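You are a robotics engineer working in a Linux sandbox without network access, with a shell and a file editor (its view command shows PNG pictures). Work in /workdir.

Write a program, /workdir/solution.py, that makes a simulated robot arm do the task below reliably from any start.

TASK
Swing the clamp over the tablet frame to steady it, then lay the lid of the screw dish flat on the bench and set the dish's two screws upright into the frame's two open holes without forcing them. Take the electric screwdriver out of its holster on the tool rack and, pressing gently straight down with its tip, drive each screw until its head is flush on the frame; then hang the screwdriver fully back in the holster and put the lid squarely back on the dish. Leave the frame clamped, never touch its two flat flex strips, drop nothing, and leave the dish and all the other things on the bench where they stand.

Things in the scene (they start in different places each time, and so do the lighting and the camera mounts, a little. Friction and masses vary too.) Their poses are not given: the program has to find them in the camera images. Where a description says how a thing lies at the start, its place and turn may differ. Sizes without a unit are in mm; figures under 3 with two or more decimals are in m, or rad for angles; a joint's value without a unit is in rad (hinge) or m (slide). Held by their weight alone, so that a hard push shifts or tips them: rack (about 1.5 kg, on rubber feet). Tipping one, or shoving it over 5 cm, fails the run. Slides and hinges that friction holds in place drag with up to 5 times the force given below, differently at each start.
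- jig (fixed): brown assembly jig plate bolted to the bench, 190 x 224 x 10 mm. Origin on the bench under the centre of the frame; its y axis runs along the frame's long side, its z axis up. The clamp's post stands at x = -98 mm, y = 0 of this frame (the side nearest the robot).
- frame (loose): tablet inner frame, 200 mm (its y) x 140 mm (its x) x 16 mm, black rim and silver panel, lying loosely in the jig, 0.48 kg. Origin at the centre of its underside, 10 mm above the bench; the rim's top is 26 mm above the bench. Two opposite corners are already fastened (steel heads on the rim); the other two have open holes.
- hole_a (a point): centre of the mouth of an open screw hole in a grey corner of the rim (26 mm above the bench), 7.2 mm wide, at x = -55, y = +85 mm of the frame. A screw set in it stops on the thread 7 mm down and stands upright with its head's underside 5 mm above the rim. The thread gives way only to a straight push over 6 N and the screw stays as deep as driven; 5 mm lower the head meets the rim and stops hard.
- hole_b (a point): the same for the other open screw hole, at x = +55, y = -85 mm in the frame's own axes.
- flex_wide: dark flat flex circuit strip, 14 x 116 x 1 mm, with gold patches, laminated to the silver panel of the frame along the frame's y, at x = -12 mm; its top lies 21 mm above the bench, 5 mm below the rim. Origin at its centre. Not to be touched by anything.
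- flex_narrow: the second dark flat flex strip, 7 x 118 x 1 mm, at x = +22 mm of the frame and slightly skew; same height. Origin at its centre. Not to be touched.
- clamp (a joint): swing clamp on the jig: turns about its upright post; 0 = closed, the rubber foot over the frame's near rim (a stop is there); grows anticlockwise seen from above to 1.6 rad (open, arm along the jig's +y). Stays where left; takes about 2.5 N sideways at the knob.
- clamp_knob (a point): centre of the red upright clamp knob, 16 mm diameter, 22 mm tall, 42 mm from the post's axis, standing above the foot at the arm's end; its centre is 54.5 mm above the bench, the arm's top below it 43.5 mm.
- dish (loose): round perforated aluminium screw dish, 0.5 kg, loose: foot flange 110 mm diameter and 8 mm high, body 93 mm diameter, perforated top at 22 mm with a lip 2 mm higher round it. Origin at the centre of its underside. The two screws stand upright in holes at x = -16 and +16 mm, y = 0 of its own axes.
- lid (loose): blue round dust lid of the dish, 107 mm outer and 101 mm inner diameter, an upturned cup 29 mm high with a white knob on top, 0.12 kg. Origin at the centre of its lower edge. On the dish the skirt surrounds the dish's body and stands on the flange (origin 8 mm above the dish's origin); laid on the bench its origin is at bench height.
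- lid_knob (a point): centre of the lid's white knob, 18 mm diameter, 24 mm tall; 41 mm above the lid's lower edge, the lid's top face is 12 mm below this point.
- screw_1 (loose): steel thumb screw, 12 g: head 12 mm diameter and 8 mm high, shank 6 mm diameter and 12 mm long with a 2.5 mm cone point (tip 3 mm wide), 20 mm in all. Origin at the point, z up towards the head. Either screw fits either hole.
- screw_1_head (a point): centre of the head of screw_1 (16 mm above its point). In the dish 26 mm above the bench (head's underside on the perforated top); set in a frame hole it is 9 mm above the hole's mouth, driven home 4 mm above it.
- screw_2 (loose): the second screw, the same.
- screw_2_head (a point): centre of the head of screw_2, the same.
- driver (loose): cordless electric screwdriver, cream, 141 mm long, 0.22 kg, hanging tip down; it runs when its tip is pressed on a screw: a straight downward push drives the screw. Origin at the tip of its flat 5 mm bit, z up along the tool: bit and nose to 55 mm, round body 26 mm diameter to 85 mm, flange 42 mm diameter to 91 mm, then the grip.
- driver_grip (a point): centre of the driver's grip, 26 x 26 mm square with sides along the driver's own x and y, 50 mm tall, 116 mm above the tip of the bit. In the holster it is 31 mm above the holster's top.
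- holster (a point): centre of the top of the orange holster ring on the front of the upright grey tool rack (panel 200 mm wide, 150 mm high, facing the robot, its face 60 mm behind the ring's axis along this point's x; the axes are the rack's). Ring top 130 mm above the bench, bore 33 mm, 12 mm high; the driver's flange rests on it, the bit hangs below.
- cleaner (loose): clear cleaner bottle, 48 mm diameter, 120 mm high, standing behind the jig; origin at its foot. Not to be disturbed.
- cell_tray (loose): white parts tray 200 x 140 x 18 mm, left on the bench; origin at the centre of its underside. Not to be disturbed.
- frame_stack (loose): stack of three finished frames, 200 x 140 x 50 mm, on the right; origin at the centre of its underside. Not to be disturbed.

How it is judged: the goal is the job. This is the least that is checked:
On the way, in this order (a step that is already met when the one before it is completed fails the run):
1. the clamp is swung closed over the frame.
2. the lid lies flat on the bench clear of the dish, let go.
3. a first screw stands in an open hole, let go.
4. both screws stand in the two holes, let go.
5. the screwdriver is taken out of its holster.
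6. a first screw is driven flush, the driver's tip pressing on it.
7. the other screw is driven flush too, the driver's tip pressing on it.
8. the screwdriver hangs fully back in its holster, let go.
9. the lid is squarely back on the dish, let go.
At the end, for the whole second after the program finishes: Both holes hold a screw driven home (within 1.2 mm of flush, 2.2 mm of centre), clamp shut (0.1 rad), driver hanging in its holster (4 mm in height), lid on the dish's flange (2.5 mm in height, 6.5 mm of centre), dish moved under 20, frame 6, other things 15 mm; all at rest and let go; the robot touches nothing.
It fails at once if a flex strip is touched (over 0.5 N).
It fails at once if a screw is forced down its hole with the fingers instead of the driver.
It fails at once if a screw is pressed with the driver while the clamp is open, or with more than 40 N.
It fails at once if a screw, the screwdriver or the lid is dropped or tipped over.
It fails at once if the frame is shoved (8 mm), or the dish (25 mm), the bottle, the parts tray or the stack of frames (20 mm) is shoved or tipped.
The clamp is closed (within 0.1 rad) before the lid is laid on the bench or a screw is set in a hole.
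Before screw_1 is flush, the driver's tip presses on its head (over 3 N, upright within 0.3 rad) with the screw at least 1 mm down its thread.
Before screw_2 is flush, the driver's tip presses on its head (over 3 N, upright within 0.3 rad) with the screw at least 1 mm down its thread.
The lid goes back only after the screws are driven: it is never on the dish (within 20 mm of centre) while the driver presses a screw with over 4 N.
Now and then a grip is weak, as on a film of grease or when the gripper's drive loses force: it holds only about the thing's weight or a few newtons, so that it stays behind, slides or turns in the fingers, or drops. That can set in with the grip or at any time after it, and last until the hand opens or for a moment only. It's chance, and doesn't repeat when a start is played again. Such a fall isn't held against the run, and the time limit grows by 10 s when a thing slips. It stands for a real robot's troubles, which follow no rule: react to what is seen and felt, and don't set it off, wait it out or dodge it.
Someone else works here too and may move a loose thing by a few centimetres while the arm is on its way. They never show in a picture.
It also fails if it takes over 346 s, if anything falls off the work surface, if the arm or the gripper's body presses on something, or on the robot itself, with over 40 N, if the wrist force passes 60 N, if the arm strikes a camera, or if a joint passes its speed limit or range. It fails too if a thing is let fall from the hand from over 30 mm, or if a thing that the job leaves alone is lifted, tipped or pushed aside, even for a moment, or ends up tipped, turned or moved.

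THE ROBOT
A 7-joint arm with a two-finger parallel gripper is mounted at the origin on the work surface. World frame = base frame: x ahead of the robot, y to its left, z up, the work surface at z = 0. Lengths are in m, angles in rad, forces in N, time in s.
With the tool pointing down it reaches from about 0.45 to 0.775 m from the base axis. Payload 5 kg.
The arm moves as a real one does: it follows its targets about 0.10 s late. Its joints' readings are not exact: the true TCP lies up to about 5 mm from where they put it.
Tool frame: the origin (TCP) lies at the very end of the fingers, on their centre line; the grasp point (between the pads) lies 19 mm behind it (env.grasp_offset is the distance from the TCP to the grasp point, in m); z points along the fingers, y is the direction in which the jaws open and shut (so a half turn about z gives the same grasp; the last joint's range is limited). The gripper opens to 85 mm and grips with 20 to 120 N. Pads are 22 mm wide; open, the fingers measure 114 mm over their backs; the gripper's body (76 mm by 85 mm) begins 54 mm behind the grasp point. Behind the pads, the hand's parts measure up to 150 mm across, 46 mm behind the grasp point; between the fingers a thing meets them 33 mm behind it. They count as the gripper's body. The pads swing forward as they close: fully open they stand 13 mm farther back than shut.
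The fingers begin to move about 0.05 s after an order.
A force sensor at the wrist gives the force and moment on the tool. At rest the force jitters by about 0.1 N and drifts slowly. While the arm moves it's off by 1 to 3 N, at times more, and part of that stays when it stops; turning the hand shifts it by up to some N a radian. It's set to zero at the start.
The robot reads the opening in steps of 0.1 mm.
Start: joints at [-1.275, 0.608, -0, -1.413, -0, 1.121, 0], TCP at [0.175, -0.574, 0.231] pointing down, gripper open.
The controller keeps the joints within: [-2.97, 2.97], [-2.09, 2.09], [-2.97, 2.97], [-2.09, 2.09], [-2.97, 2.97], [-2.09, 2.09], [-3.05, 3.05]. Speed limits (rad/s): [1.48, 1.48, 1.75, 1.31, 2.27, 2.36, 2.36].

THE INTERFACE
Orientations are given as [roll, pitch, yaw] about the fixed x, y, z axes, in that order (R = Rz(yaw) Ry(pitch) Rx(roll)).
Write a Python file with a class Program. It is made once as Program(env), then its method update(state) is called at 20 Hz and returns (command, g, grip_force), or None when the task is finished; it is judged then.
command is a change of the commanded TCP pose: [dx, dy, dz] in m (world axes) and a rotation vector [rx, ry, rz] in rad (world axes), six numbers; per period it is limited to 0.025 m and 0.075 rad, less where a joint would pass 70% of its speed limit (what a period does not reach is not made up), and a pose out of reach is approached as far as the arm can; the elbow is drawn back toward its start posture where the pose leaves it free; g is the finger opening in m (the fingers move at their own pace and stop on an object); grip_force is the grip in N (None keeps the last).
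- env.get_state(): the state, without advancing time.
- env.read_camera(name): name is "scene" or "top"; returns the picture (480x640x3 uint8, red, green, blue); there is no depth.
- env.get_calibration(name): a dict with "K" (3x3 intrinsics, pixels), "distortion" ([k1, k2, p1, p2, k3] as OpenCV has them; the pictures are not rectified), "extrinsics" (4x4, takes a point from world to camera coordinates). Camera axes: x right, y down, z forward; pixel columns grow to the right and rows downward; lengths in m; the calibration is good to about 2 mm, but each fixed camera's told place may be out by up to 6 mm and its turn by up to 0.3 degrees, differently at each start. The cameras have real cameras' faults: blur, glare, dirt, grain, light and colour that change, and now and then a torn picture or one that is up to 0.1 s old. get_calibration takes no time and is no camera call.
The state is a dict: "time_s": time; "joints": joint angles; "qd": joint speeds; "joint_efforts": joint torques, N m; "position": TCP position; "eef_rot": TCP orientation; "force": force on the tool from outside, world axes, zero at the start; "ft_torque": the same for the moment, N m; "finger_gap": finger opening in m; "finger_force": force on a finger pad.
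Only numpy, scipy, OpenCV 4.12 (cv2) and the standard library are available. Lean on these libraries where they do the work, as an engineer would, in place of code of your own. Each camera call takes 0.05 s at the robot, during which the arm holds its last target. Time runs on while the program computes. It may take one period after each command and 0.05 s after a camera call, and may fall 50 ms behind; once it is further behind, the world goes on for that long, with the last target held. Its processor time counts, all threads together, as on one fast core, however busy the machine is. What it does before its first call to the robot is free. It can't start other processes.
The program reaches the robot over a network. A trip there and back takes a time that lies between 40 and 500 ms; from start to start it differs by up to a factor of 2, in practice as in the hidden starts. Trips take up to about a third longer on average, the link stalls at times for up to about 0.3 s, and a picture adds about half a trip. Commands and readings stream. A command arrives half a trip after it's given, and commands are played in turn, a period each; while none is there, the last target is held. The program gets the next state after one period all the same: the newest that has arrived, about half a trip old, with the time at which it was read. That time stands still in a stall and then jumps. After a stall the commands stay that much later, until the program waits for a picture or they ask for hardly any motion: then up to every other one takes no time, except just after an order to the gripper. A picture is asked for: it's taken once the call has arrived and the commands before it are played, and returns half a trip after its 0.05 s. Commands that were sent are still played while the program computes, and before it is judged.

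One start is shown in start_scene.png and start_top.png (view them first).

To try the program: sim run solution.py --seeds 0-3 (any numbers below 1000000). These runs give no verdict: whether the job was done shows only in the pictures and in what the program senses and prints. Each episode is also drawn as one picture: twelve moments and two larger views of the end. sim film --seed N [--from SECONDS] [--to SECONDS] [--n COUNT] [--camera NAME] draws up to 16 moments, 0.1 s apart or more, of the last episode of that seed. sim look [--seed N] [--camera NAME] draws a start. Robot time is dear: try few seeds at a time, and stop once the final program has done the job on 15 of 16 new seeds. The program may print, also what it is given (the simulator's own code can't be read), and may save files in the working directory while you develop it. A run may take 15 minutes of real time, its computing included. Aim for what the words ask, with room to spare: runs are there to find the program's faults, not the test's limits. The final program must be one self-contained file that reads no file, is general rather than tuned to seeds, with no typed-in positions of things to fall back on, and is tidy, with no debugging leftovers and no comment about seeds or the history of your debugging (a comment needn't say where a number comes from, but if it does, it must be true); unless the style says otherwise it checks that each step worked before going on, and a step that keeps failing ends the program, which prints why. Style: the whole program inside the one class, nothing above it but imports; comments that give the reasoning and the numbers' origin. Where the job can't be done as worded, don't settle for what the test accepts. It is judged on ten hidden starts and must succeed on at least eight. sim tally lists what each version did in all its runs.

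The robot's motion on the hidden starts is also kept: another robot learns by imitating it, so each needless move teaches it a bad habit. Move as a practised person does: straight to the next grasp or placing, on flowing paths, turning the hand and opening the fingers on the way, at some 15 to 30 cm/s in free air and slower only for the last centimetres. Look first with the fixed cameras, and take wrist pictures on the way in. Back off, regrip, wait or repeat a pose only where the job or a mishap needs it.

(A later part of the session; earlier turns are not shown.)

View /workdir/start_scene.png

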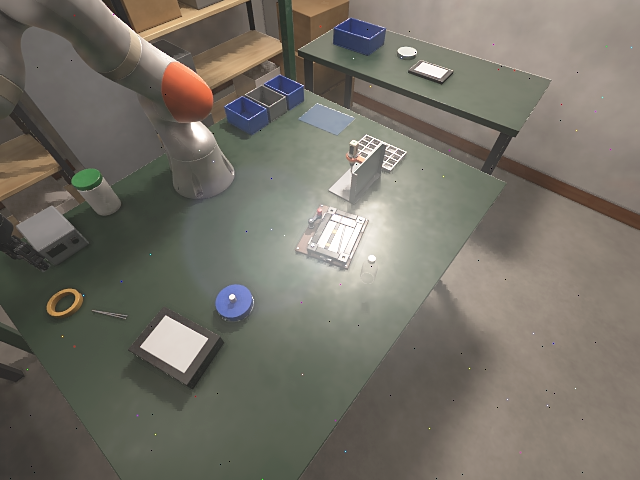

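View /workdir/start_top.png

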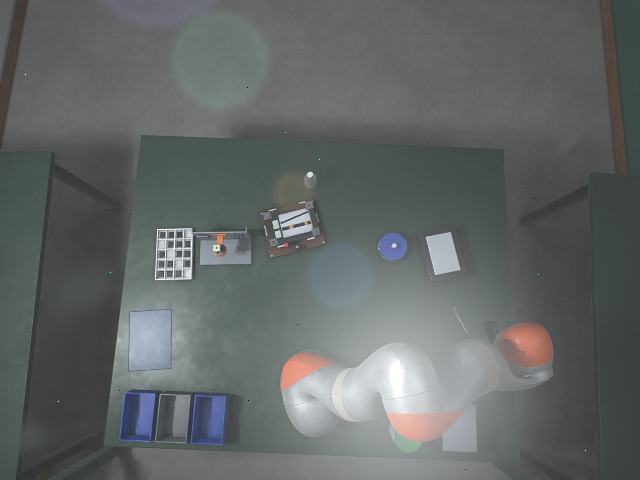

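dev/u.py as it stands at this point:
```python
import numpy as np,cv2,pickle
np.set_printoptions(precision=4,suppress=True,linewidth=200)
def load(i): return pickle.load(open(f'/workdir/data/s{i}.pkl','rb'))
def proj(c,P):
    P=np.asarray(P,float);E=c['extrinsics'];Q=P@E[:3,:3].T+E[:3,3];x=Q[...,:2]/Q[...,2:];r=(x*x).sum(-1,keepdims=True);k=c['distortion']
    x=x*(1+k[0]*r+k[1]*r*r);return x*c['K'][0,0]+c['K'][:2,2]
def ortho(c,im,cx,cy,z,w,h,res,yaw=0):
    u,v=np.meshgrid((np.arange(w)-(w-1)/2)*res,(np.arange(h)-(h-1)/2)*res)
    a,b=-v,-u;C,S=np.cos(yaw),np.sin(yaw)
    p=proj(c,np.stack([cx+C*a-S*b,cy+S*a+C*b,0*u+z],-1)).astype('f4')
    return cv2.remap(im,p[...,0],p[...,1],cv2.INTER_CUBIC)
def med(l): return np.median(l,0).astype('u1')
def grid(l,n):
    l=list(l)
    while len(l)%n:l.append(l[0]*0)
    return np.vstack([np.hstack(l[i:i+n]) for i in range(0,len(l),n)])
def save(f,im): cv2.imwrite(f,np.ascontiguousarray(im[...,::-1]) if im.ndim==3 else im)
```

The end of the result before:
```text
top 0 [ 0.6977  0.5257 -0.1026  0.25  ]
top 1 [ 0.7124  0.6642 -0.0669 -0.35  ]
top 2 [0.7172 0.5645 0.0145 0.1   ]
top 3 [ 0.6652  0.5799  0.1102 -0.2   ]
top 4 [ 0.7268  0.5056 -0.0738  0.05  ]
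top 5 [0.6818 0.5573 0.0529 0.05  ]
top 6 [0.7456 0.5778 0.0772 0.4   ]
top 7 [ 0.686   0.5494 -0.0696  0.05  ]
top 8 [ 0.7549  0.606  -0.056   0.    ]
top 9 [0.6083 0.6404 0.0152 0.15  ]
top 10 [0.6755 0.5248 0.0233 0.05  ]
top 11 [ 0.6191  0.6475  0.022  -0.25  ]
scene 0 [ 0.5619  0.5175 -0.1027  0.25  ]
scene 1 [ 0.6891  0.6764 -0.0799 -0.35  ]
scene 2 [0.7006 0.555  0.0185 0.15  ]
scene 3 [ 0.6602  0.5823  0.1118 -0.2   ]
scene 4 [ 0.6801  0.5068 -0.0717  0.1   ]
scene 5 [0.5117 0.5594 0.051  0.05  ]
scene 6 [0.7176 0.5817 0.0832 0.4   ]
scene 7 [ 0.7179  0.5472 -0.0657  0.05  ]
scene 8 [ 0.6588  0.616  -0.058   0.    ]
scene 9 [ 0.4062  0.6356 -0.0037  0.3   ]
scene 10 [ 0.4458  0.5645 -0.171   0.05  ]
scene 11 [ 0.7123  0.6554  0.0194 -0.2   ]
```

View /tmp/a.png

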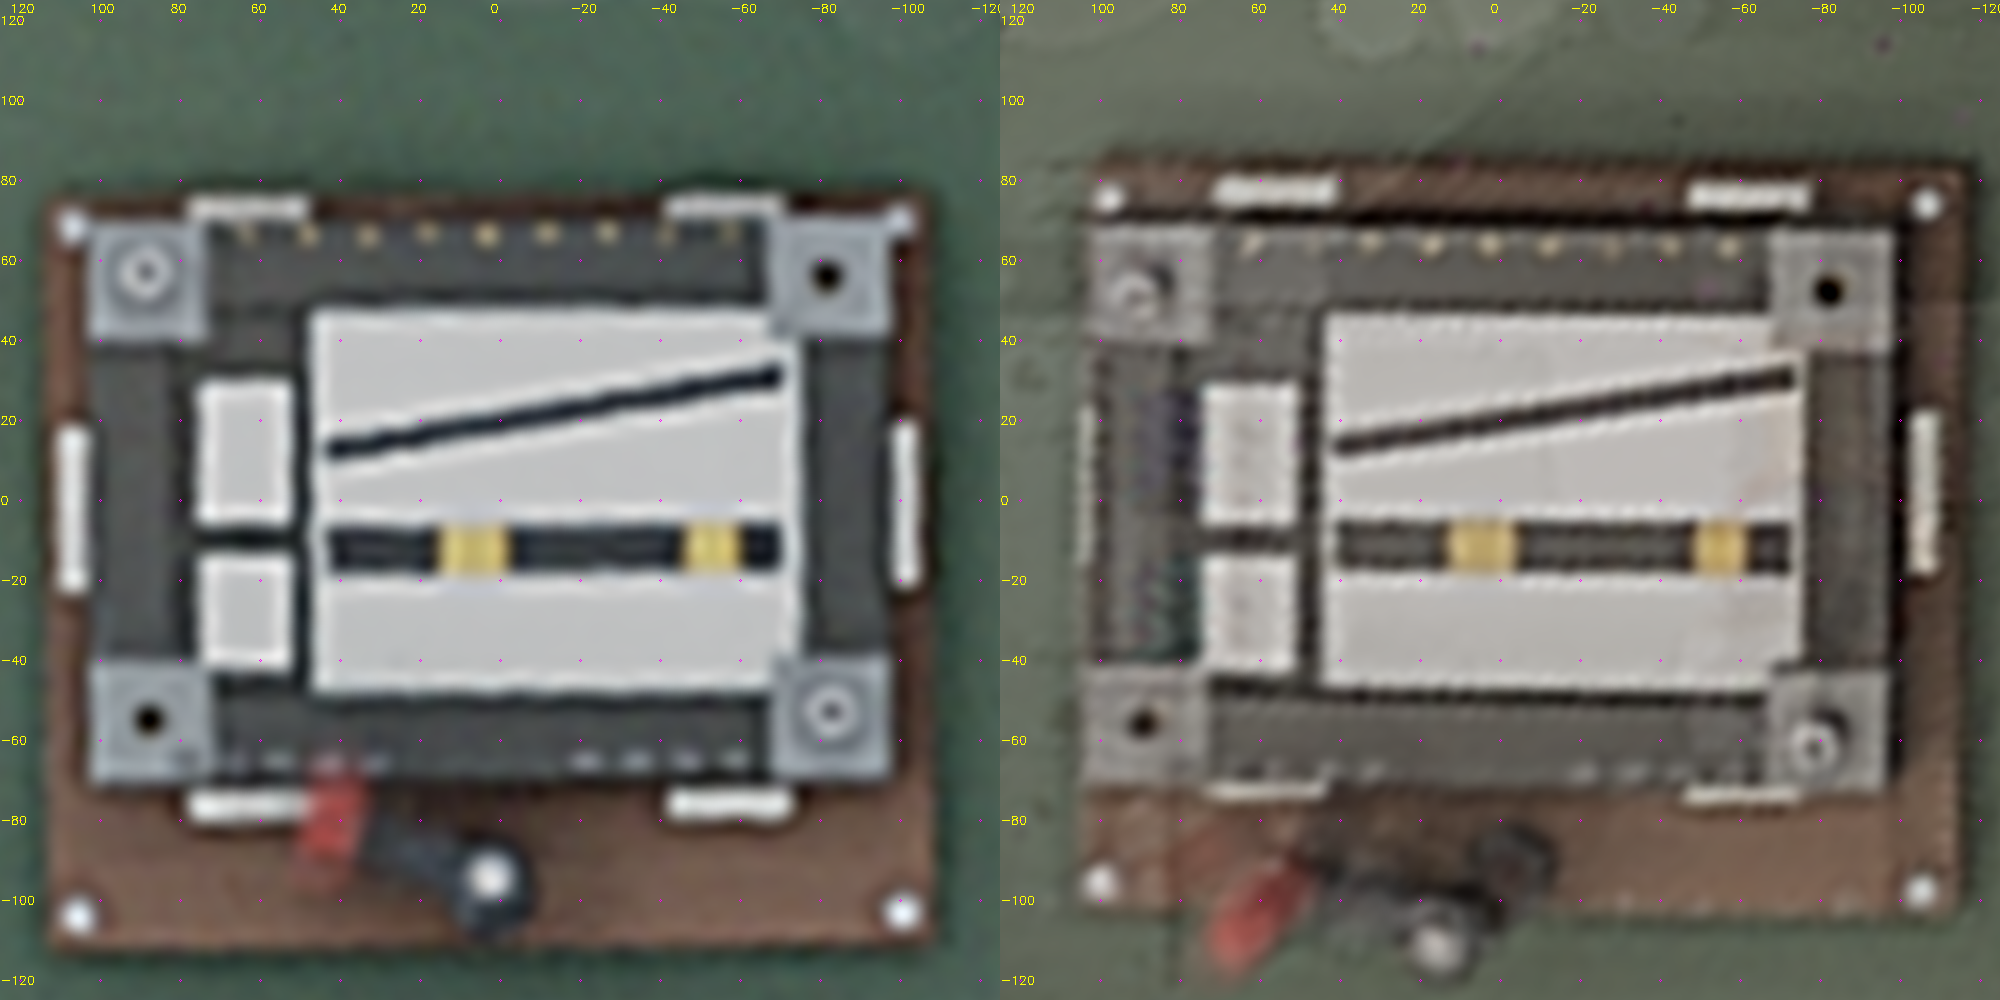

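```bash
cd /workdir/dev; cat > rk.py <<'E'
from u import *
o={'top':[],'scene':[]};H={}
for i in range(12):
  d=load(i)
  a=ortho(d['cal']['top'],med(d['img']['top']),.6,0,.13,450,150,.002).astype('f4')
  s=cv2.GaussianBlur(a[...,0]-a[...,1],(0,0),5)-cv2.GaussianBlur(a[...,0]-a[...,1],(0,0),15);l=cv2.minMaxLoc(s)[3];x,y=.6-(l[1]-75)*.002-.04,-(l[0]-225)*.002;print(i,x,y)
  if i in(0,1,3,4,5,7,8,10):
   for n in o:
    c=proj(d['cal'][n],[x+.02,y,.1]).astype(int);im=np.mean(d['img'][n],0)[c[1]-36:c[1]+36,c[0]-40:c[0]+40]
    o[n].append(np.clip(cv2.resize(im*240/np.percentile(im,99.5),None,fx=6,fy=6,interpolation=cv2.INTER_CUBIC),0,255).astype('u1'))
save('/tmp/a.png',grid(o['top']+o['scene'],4))
E
python3 rk.py
```

View /tmp/a.png

```text
0 0.5219999999999999 0.162
1 0.47000000000000003 -0.28
2 0.586 0.382
3 0.5579999999999999 -0.242
4 0.5359999999999999 0.364
5 0.5179999999999999 0.332
6 0.48200000000000004 0.374
7 0.5439999999999999 -0.376
8 0.614 0.26
9 0.47600000000000003 0.08600000000000001
10 0.604 -0.27
11 0.44 0.37
```

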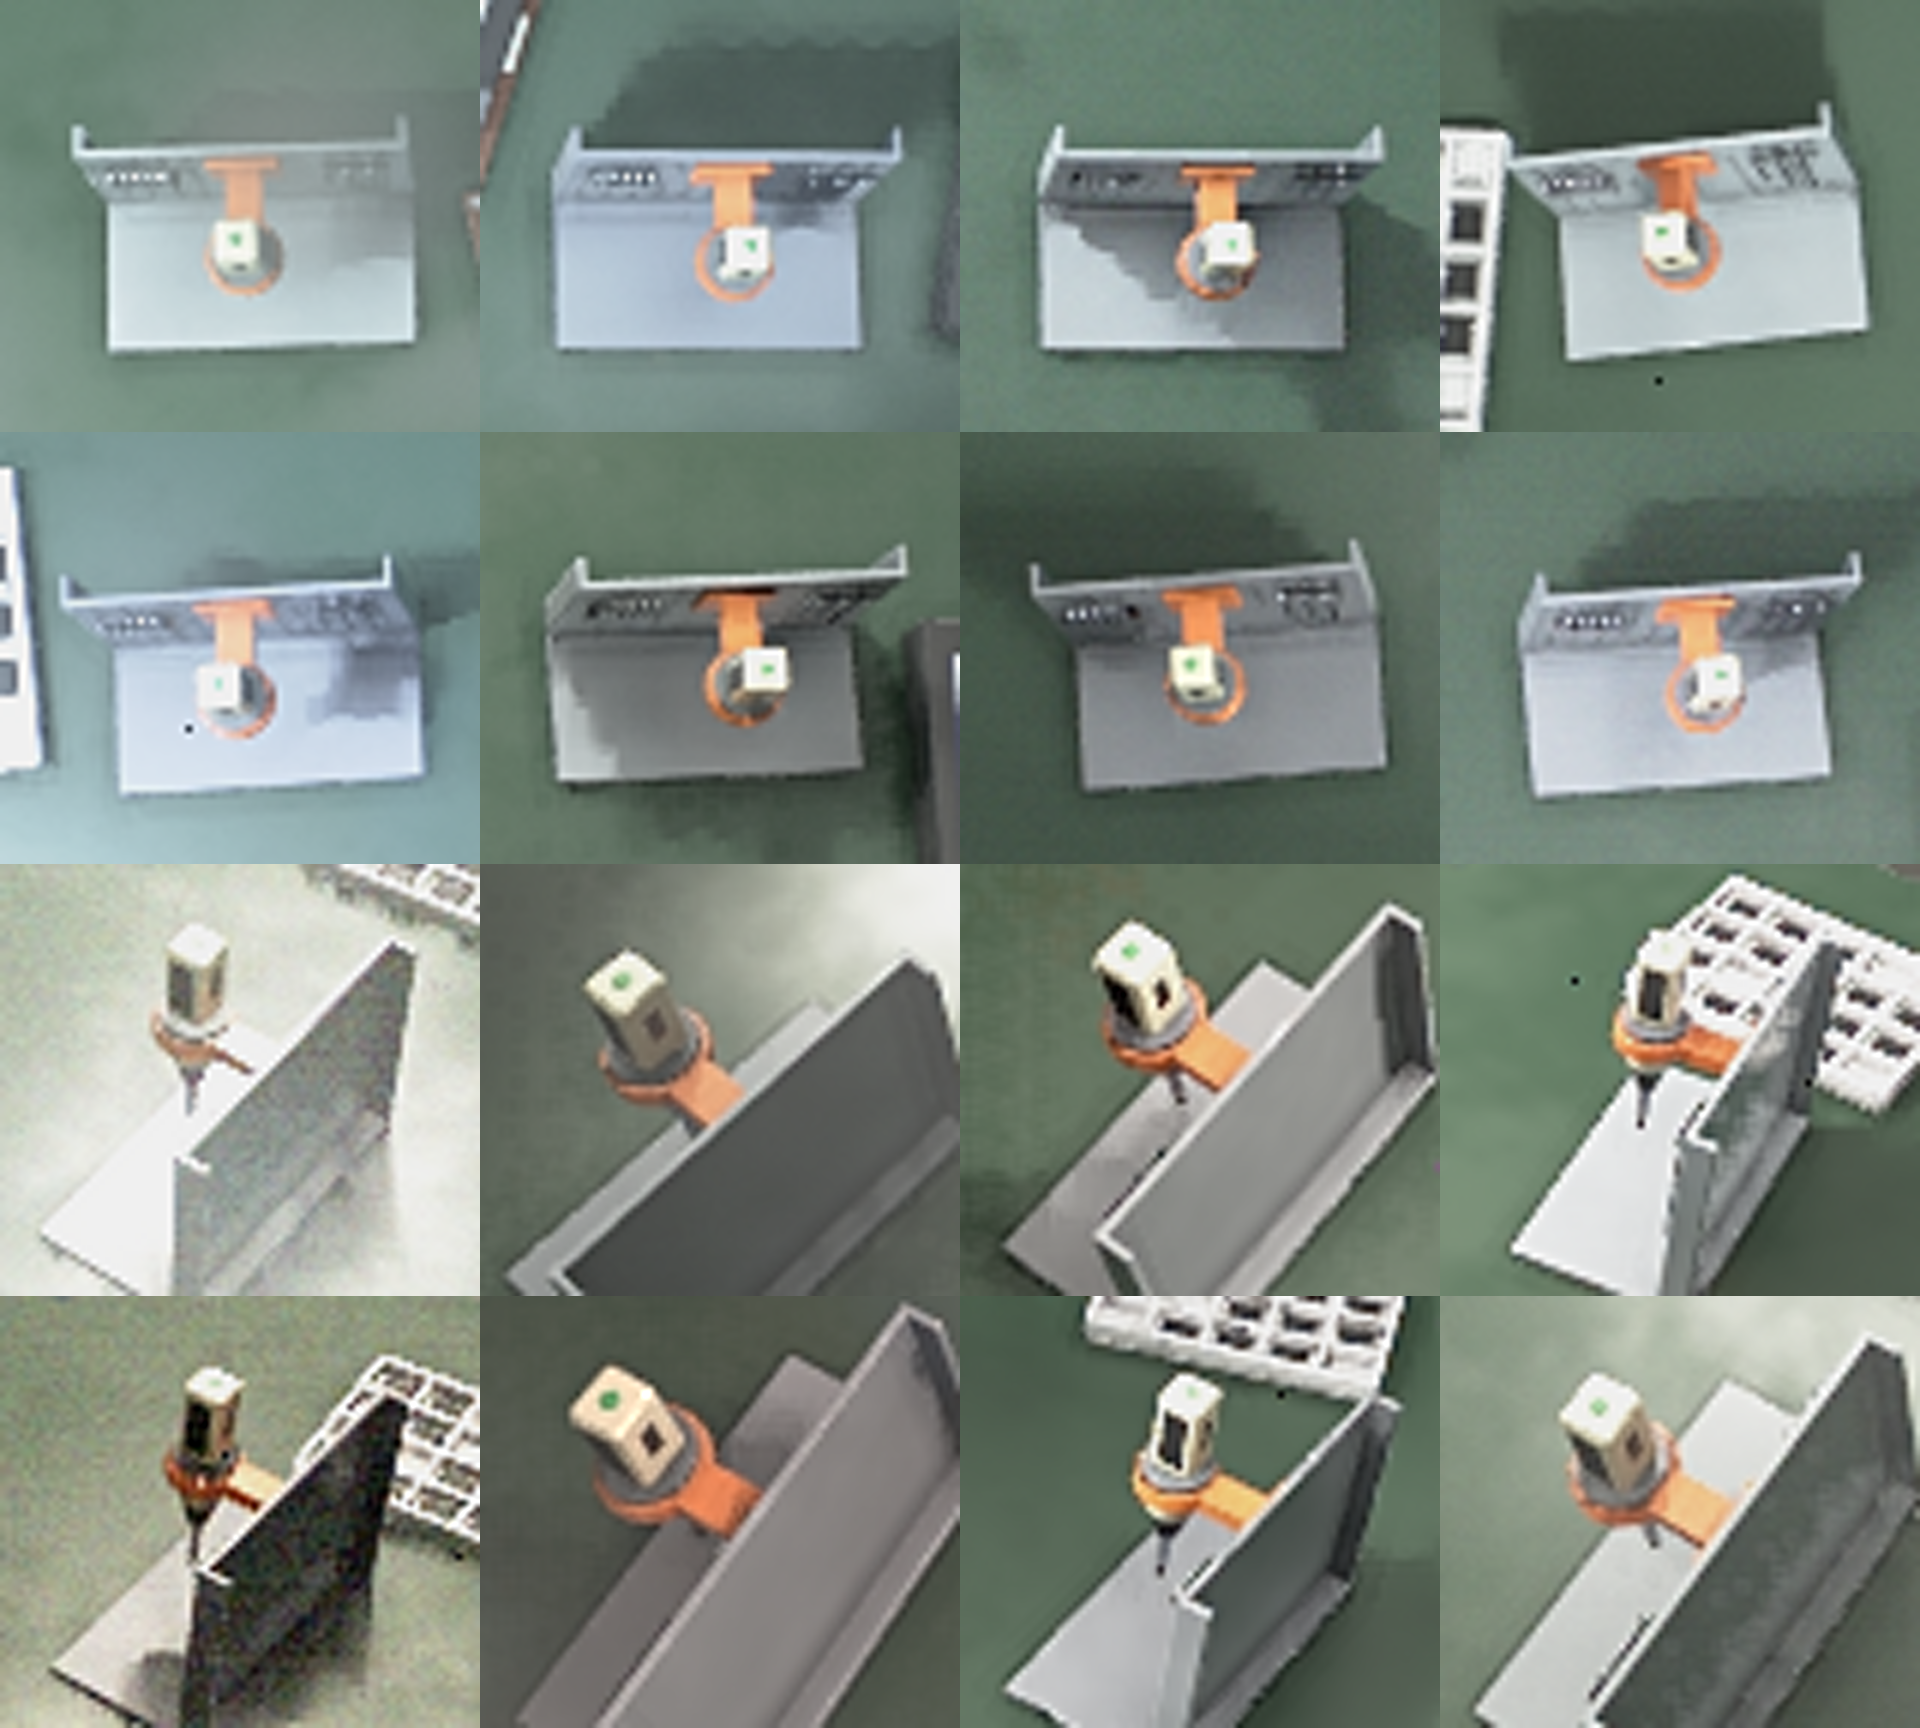

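```bash
cd /workdir/dev; cat > vis0.py <<'E'
from u import *
cv2.setNumThreads(1)
class V:
    def __init__(self,cal):
        self.cams={}
        for n,c in cal.items():
            E=np.array(c['extrinsics']);R=E[:3,:3]
            self.cams[n]=dict(R=R,at=-R.T@E[:3,3]*1000,K=np.array(c['K']),dist=np.array(c['distortion']))
        self.paints={}
    def project(self,cam,P):
        c=self.cams[cam];q=(np.asarray(P,float)-c['at'])@c['R'].T
        x,y=q[...,0]/q[...,2],q[...,1]/q[...,2];k1,k2,p1,p2,k3=c['dist'];r=x*x+y*y;g=1+r*(k1+r*(k2+r*k3))
        return np.stack([(x*g+2*p1*x*y+p2*(r+2*x*x))*c['K'][0,0]+c['K'][0,2],(y*g+p1*(r+2*y*y)+2*p2*x*y)*c['K'][1,1]+c['K'][1,2]],-1)
    @staticmethod
    def rot(a): return np.array([[np.cos(a),-np.sin(a)],[np.sin(a),np.cos(a)]])
    def rect(self,x,y,w,h,a=0): return np.array([[1,1],[-1,1],[-1,-1],[1,-1]])*[w/2,h/2]@self.rot(a).T+[x,y]
    def disc(self,x,y,d):
        a=np.linspace(0,2*np.pi,32 if d>30 else 12,endpoint=False)+.01;return np.c_[x+d/2*np.cos(a),y+d/2*np.sin(a)]
    def solid(self,*prisms):
        pts,faces=[],[]
        for o,z0,z1,paint in prisms:
            n,k=len(o),len(pts)
            pts+=[(*p,z1) for p in o]+[(*p,z0) for p in o]
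            for i in range(n if z1>z0 else 0):
                j=(i+1)%n;e=o[j]-o[i]
                faces.append((k+np.array([j,i,n+i,n+j]),(paint,round(np.arctan2(e[1],e[0])/(np.pi/2))%4)))
            faces.append((k+np.arange(n),paint))
        return np.array(pts),[(f,self.paints.setdefault(p,len(self.paints)+1)) for f,p in faces],np.array([f[:3] for f,_ in faces])
    def draw(self,cam,parts,corner,size,S):
        im=np.zeros((size[1]*S,size[0]*S),'u1')
        for (pts,faces,tri),x,y,z,a in parts:
            uv=(self.project(cam,np.c_[pts[:,:2]@self.rot(a).T+[x,y],pts[:,2]+z])-corner+.5)*S-.5
            e,f=uv[tri[:,1]]-uv[tri[:,0]],uv[tri[:,2]]-uv[tri[:,1]]
            uv=np.round(uv*16).astype('i4')
            for i in np.flatnonzero(e[:,0]*f[:,1]<e[:,1]*f[:,0]):
                cv2.fillConvexPoly(im,uv[faces[i][0]],faces[i][1],8,4)
        return im
    def fit(self,cam,img,model,p,step,rounds=6,S=6,blur=.6,dbg=False,pad=3):
        p=np.array(p,float);step=np.array(step,float)
        uv=np.vstack([self.project(cam,np.c_[s[0][:,:2]@self.rot(a).T+[x,y],s[0][:,2]+z]) for s,x,y,z,a in model(p)])
        lo=np.maximum(uv.min(0).astype(int)-5,0);hi=np.minimum(uv.max(0).astype(int)+7,[640,480]);w,h=size=hi-lo
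        seen=img[lo[1]:hi[1],lo[0]:hi[0]].astype('f4')
        cell=np.kron(np.arange(w*h,dtype='i4').reshape(h,w),np.ones((S,S),'i4'))
        ramp=np.dstack(np.meshgrid(np.linspace(-1,1,w),np.linspace(-1,1,h))).astype('f4')
        wt=np.ones((h,w),'f4')
        for it in range(rounds):
            lab=self.draw(cam,model(p),lo,size,S)
            used=np.flatnonzero(cv2.calcHist([lab],[0],None,[256],[0,256]));K=len(used);lut=np.zeros(256,'u1');lut[used]=range(K)
            cov=np.bincount((cell*K+cv2.LUT(lab,lut)).ravel(),minlength=w*h*K).reshape(h,w,K).astype('f4')/S**2
            m=cv2.dilate((cov[...,0]<.9).astype('u1'),np.ones((2*pad-1,)*2))>0
            A=np.dstack([cv2.GaussianBlur(cov,(0,0),np.hypot(blur,.6)),ramp])[m].astype(float);Y=cv2.GaussianBlur(seen,(0,0),.6)[m];W=wt[m]
            for _ in range(2):
                Aw=A*W[:,None];mean=Y.mean(0);col=np.linalg.solve(Aw.T@A+.02*np.eye(K+2),Aw.T@(Y-mean));r=Y-mean-A@col
                C=(r*W[:,None]).T@r/W.sum();C+=np.eye(3)*(.02*np.trace(C)+.3);L=np.linalg.cholesky(np.linalg.inv(C))
                W=1/(1+((r@L)**2).sum(1)/4)
            wt[m]=W
            pal=np.zeros((256,1,3),'f4');pal[used,0]=col[:K]@L
            def shade(q):
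                l=self.draw(cam,model(q),lo,size,S)
                return cv2.resize(cv2.LUT(cv2.merge([l]*3),pal),(w,h),interpolation=cv2.INTER_AREA)
            J=np.stack([(cv2.GaussianBlur(shade(p+d)-shade(p-d),(0,0),np.hypot(blur,.6))[m]*np.sqrt(W)[:,None]).ravel()/2 for d in np.diag(step)],1).astype(float)
            H=J.T@J+np.eye(len(p))*.5
            d=np.linalg.solve(H,J.T@((r@L)*np.sqrt(W)[:,None]).ravel())
            p+=np.clip(1.5*d,-3,3)*step
            if abs(d).max()<.06:break
        q=1-(r**2).sum()/((Y-mean)**2).sum()
        if dbg:
            o=seen*0;o[m]=A@col+mean;k=240/np.percentile(seen,99.5)
            self.dbg=np.clip(np.hstack([cv2.resize(a*k,(240,240),interpolation=cv2.INTER_CUBIC) for a in(seen,o)]),0,255).astype('u1')
        return p,np.sqrt(np.diag(np.linalg.inv(H)))*step,q,it
E
cat > dims.py <<'E'
from vis0 import *
import sys,time
from multiprocessing import Pool
P=pickle.load(open('poses.pkl','rb'))
R={0:(512,162),1:(468,-280),2:(578,378),3:(548,-240),4:(528,364),5:(504,332),6:(472,374),7:(535,-380),8:(604,260),10:(592,-273),11:(437,370)}
def jig(v,d):
    r,c=v.rect,v.disc
    plate=v.solid((r(d[0],0,190,224),0,10,'plate'),*[(c(x,y,8),12,12,'bolt') for x in(d[1],d[2]) for y in(-d[3],d[3])],
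      *[(r(x,y,d[7],30),10,d[6],'stop') for x in(-d[4],d[4]) for y in(-60,60)],*[(r(0,y,40,d[7]),10,d[6],'stop') for y in(-d[5],d[5])])
    fr=v.solid((r(0,0,140,200),10,20,'floor'),(r(0,d[8],d[9],d[10]),20,20,'panel'),(r(d[11],d[12],d[13],d[14]),d[22],d[22],'chip'),(r(d[15],d[12],d[16],d[14]),d[22],d[22],'chip'),
      (r(-12,d[17],14,116),21,21,'flex'),(r(22,d[18],7,118,d[19]/100),21,21,'flex'),(r(-12,d[20],14,18),21,21,'gold'),(r(-12,d[21],14,14),21,21,'gold'),
      *[(o,20,26,'rim') for o in(r(-70+d[23]/2,0,d[23],200),r(0,100-d[23]/2,140,d[23]),r(70-d[23]/2,0,d[23],200),r(0,-100+d[23]/2,140,d[23]))],
      *[(r(x,y,30,30),26,26,'corner') for x in(-55,55) for y in(-85,85)],*[(c(-55*s,85*s,7.2),26,26,'hole') for s in(1,-1)],*[(c(55*s,85*s,12),26,34,'head') for s in(1,-1)])
    cl=v.solid((c(0,0,d[24]),10,14,'post'),(c(0,0,12),14,36,'post'),(r(21,0,56,d[25]),36,43.5,'post'),(c(0,0,10),d[26],d[26],'cap'),(c(42,0,16),43.5,65.5,'red'))
    return lambda p:[(plate,p[0]+p[3],p[1]+p[4],0,p[2]+p[5]),(fr,p[0],p[1],0,p[2]),(cl,*(p[:2]+p[3:5]+v.rot(p[2]+p[5])@[-98,0]),0,p[2]+p[5]+p[6])]
JD=[-14,72,-101,103,76,105,18,5, -17,95,122,12,61,36,24,-28,28,-16,-16,17,4,-55,22,20, 22,14,48]
def rack(v,d,n):
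    r,c=v.rect,v.disc
    base=v.solid((r((d[0]+d[1])/2,d[9],d[1]-d[0],200),0,d[2],'base'))
    pan=[(r(60+d[3]/2,d[9],d[3],200),d[2],150,'pan')];ribs=[(r((60+d[3]+d[4])/2,d[9]+y,d[4]-60-d[3],4),d[2],150,'pan') for y in(98,-98)]
    pan=v.solid(*(ribs+pan if n=='top' else pan+ribs))
    ring=v.solid((r(58,0,4,d[8]),d[10],d[11],'or'),(r(40,0,36,d[5]),118,d[7],'or'),(c(0,0,d[6]),118,130,'or'))
    low=v.solid((c(0,0,5),45,75,'bit'),(c(0,0,13),75,100,'bit'),(c(0,0,26),100,118,'cream'))
    dr=v.solid((c(0,0,42),130,136,'fl'),(r(0,0,26,26),136,186,'cream'),(c(d[12],0,8),186,186,'led'))
    def m(p):
        a=[(low,p[0]+p[3],p[1]+p[4],0,p[2]),(ring,p[0],p[1],0,p[2]),(dr,p[0]+p[3],p[1]+p[4],0,p[2]+p[5])];b=[(pan,p[0],p[1],0,p[2])]
        return [(base,p[0],p[1],0,p[2])]+(b+a if n=='top' else a+b)
    return m
RD=[-45,82,6,5,82,24,50,130,46,110,138,0,0];RD=[-45,82,6,5,82,24,50,130,46,0,110,138,0]
def go(a):
    k,i,n=a;d=load(i);v=V(d['cal']);im=np.mean(d['img'][n],0)
    if k=='jig':
        q=P[n,i];p=np.r_[q[:2]*1000+[0,3],q[2],0,0,0,1.3];st=[1,1,.01,1,1,.01,.03];D=JD;f=lambda d:jig(v,d)
    else:
        p=np.r_[R[i],{4:.13,7:.08,10:.07,6:-.07}.get(i,.02),0,0,0];st=[1,1,.01,1,1,.06];D=RD;f=lambda d:rack(v,d,n)
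        if n=='scene':
            p=v.fit('top',np.mean(d['img']['top'],0),rack(v,D,'top'),p,st,15)[0];p[3:]=0
            if i!=10:p[:2]+=(P[n,i]-P['top',i])[:2]*1000
    m=f(D);p[:3]=v.fit(n,im,lambda q:m(np.r_[q,p[3:]]),p[:3],st[:3],15)[0]
    t=time.time();p,s,q,it=v.fit(n,im,m,p,st,15);t=time.time()-t;N=len(p)
    p2,s2,q2,_=v.fit(n,im,lambda p:f(p[N:])(p),np.r_[p,D],st+[1]*len(D),10,dbg=True)
    print(i,n,p.round(3),s[:3],round(q,3),round(q2,3),it,round(t,2));return p2[N:],v.dbg
k=sys.argv[1];I=[0,1,2,3,4,5,6,7,8,11]
with Pool(4) as pl: o=pl.map(go,[(k,i,n) for n in('top','scene') for i in I])
np.set_printoptions(precision=1)
for h in(o[:10],o[10:]): print(np.median([a for a,_ in h],0),np.std([a for a,_ in h],0),sep='\n')
save(f'/tmp/{k}.png',grid([b for _,b in o],4))
E
export OPENBLAS_NUM_THREADS=1; python3 dims.py jig; python3 dims.py rack
```

View /tmp/jig.png

View /tmp/rack.png

```text
6 top [576.671  80.155   0.413  -1.127  -0.149  -0.002   1.054] [0.046  0.0544 0.0008] 0.933 0.955 6 0.12
7 top [550.057 -67.734   0.038  -1.249   0.195   0.004   1.2  ] [0.0417 0.0563 0.0007] 0.931 0.937 7 0.11
0 scene [514.473 -98.854   0.245  -0.361  -0.834  -0.      1.447] [0.0546 0.0652 0.0009] 0.892 0.902 7 0.15
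1 scene [674.909 -78.065  -0.356  -0.302  -0.116  -0.003   1.228] [0.0436 0.0566 0.0008] 0.885 0.913 6 0.17
2 top [564.631  18.926   0.121  -1.084   0.118   0.001   1.306] [0.0424 0.0599 0.0008] 0.949 0.954 3 0.06
3 top [581.301 112.099  -0.185  -0.95    0.433   0.003   1.026] [0.0456 0.0579 0.0007] 0.932 0.944 14 0.22
4 scene [504.795 -69.178   0.07    0.955  -0.775  -0.004   1.288] [0.0427 0.0552 0.0007] 0.89 0.907 14 0.31
5 scene [557.259  53.061   0.053  -1.467  -0.3     0.004   1.463] [0.0583 0.0844 0.001 ] 0.866 0.887 11 0.23
4 top [505.554 -72.974   0.057  -0.665   0.07    0.005   1.267] [0.0447 0.061  0.0008] 0.902 0.918 4 0.07
5 top [557.885  54.55    0.046  -1.125  -0.01   -0.      1.472] [0.0485 0.0645 0.0008] 0.919 0.928 7 0.11
8 top [606.596 -53.741  -0.007  -1.277  -0.497  -0.002   1.233] [0.0404 0.0564 0.0008] 0.936 0.946 4 0.07
11 top [648.915  24.728  -0.225  -1.639   0.335   0.      1.282] [0.0587 0.0776 0.001 ] 0.881 0.898 6 0.11
6 scene [578.132  86.691   0.411  -0.913  -0.493   0.003   1.037] [0.042  0.0542 0.0007] 0.936 0.95 9 0.16
7 scene [545.179 -62.546   0.039   0.81   -0.993  -0.004   1.227] [0.0346 0.0417 0.0006] 0.939 0.966 5 0.13
0 top [525.522 -99.552   0.242  -0.75   -0.18    0.002   1.45 ] [0.0448 0.0575 0.0008] 0.934 0.944 5 0.1
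1 top [667.019 -64.993  -0.361  -1.377   0.632   0.001   0.972] [0.0501 0.0611 0.0008] 0.911 0.931 6 0.11
2 scene [553.654  22.461   0.124   0.561  -0.642  -0.001   1.306] [0.0365 0.044  0.0006] 0.944 0.959 2 0.06
3 scene [580.524 117.259  -0.181   0.848  -1.072  -0.001   1.051] [0.0405 0.0462 0.0006] 0.926 0.937 10 0.22
8 scene [613.439 -54.013  -0.005   0.231  -1.359  -0.002   1.216] [0.0327 0.047  0.0005] 0.916 0.935 4 0.11
11 scene [652.753  21.864  -0.223  -0.294  -1.059  -0.004   1.292] [0.0341 0.049  0.0006] 0.926 0.951 3 0.09
[ -15.3   71.8 -101.5  103.5   74.1  104.5   18.7    4.6  -17.2   95.1  122.5   13.    61.5   35.7   22.8  -27.6   28.4  -15.8  -16.6   16.4    4.1  -55.7   22.    16.6   23.9   18.4   49. ]
[0.8 1.  0.7 0.2 0.8 0.3 4.8 0.6 0.8 1.5 1.2 0.6 0.4 0.8 0.9 0.5 0.6 0.7 1.  0.3 0.4 0.5 2.6 2.8 2.8 3.7 4.7]
[ -15.3   71.5 -102.7  104.    73.6  103.9   16.2    6.7  -16.9   95.3  122.6   10.8   63.3   35.4   22.5  -29.9   28.2  -15.9  -15.8   16.2    4.1  -55.5   19.9   21.5   25.6   18.8   48.7]
[0.6 0.6 0.6 0.5 1.5 1.9 0.9 2.9 2.7 3.4 5.1 1.3 1.7 2.1 1.3 1.3 1.6 0.8 1.1 0.3 0.4 0.3 3.  1.4 2.2 4.2 0.9]
6 top [475.04  379.698  -0.115   0.216   0.795   0.065] [0.0579 0.067  0.0011] 0.771 0.817 10 0.13
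7 top [ 539.442 -383.299    0.119   -0.895   -0.858   -0.06 ] [0.0627 0.071  0.001 ] 0.685 0.719 5 0.07
0 scene [504.302 163.723   0.019  -0.252  -1.453  -0.062] [0.0717 0.1201 0.0011] 0.858 0.874 5 0.09
1 scene [ 467.832 -293.954   -0.035    0.876   -0.41    -0.038] [0.0463 0.0519 0.0008] 0.702 0.718 5 0.11
2 top [574.428 379.205   0.065  -1.011  -1.102  -0.079] [0.0993 0.1275 0.0018] 0.653 0.691 14 0.19
3 top [ 550.24  -246.051    0.066   -1.154   -0.838   -0.014] [0.0695 0.0872 0.0009] 0.647 0.649 14 0.17
4 scene [526.285 366.83    0.179   0.199   1.82    0.063] [0.0986 0.1509 0.0017] 0.581 0.628 11 0.16
5 scene [502.281 332.553   0.003   1.088  -2.65   -0.141] [0.1042 0.1619 0.0015] 0.749 0.826 4 0.07
4 top [529.64  357.148   0.167   0.418   0.751  -0.018] [0.0472 0.0544 0.0009] 0.8 0.837 7 0.1
5 top [506.033 332.377  -0.012  -0.372   0.33   -0.039] [0.0698 0.0827 0.0012] 0.77 0.795 5 0.07
8 top [607.685 257.927   0.035   0.139   0.964  -0.024] [0.051  0.0526 0.0009] 0.835 0.884 8 0.11
11 top [430.712 367.943   0.024  -0.532   0.663   0.124] [0.0445 0.0542 0.0007] 0.854 0.89 14 0.17
6 scene [477.968 384.833  -0.101  -0.118   0.323  -0.019] [0.0853 0.1192 0.0015] 0.594 0.688 14 0.22
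7 scene [ 535.003 -380.291    0.119   -0.149    0.014   -0.015] [0.0438 0.035  0.0007] 0.817 0.849 1 0.04
0 top [517.059 159.615   0.018  -0.012  -0.935  -0.022] [0.0608 0.0782 0.0009] 0.824 0.859 12 0.15
1 top [ 461.349 -280.22    -0.036   -0.27    -1.163    0.057] [0.0416 0.0499 0.0007] 0.825 0.859 14 0.17
2 scene [562.033 382.285   0.074  -0.828  -0.095  -0.004] [0.1228 0.146  0.0017] 0.588 0.64 4 0.07
3 scene [ 549.388 -240.649    0.061    0.006   -0.091    0.002] [0.0498 0.0507 0.0008] 0.751 0.803 3 0.07
8 scene [615.566 256.314   0.031   0.074  -1.821   0.09 ] [0.0681 0.0965 0.0013] 0.671 0.752 5 0.09
11 scene [434.483 364.801   0.021   0.736  -2.641  -0.161] [0.1001 0.1254 0.0016] 0.435 0.475 14 0.2
[-38.9  80.5   5.1   5.   82.   22.1  47.3 128.9  45.4  -0.2  98.3 136.4   0.3]
[1.  1.6 1.1 0.9 2.7 0.9 1.2 2.8 1.4 0.6 7.3 5.6 0.4]
[-38.7  81.6   3.2   6.2  79.   21.4  47.2 128.5  46.    0.7 110.  138.   -0.1]
[3.5 5.6 7.4 2.4 4.3 3.8 3.9 2.3 0.8 3.9 0.  1.1 0.9]
```

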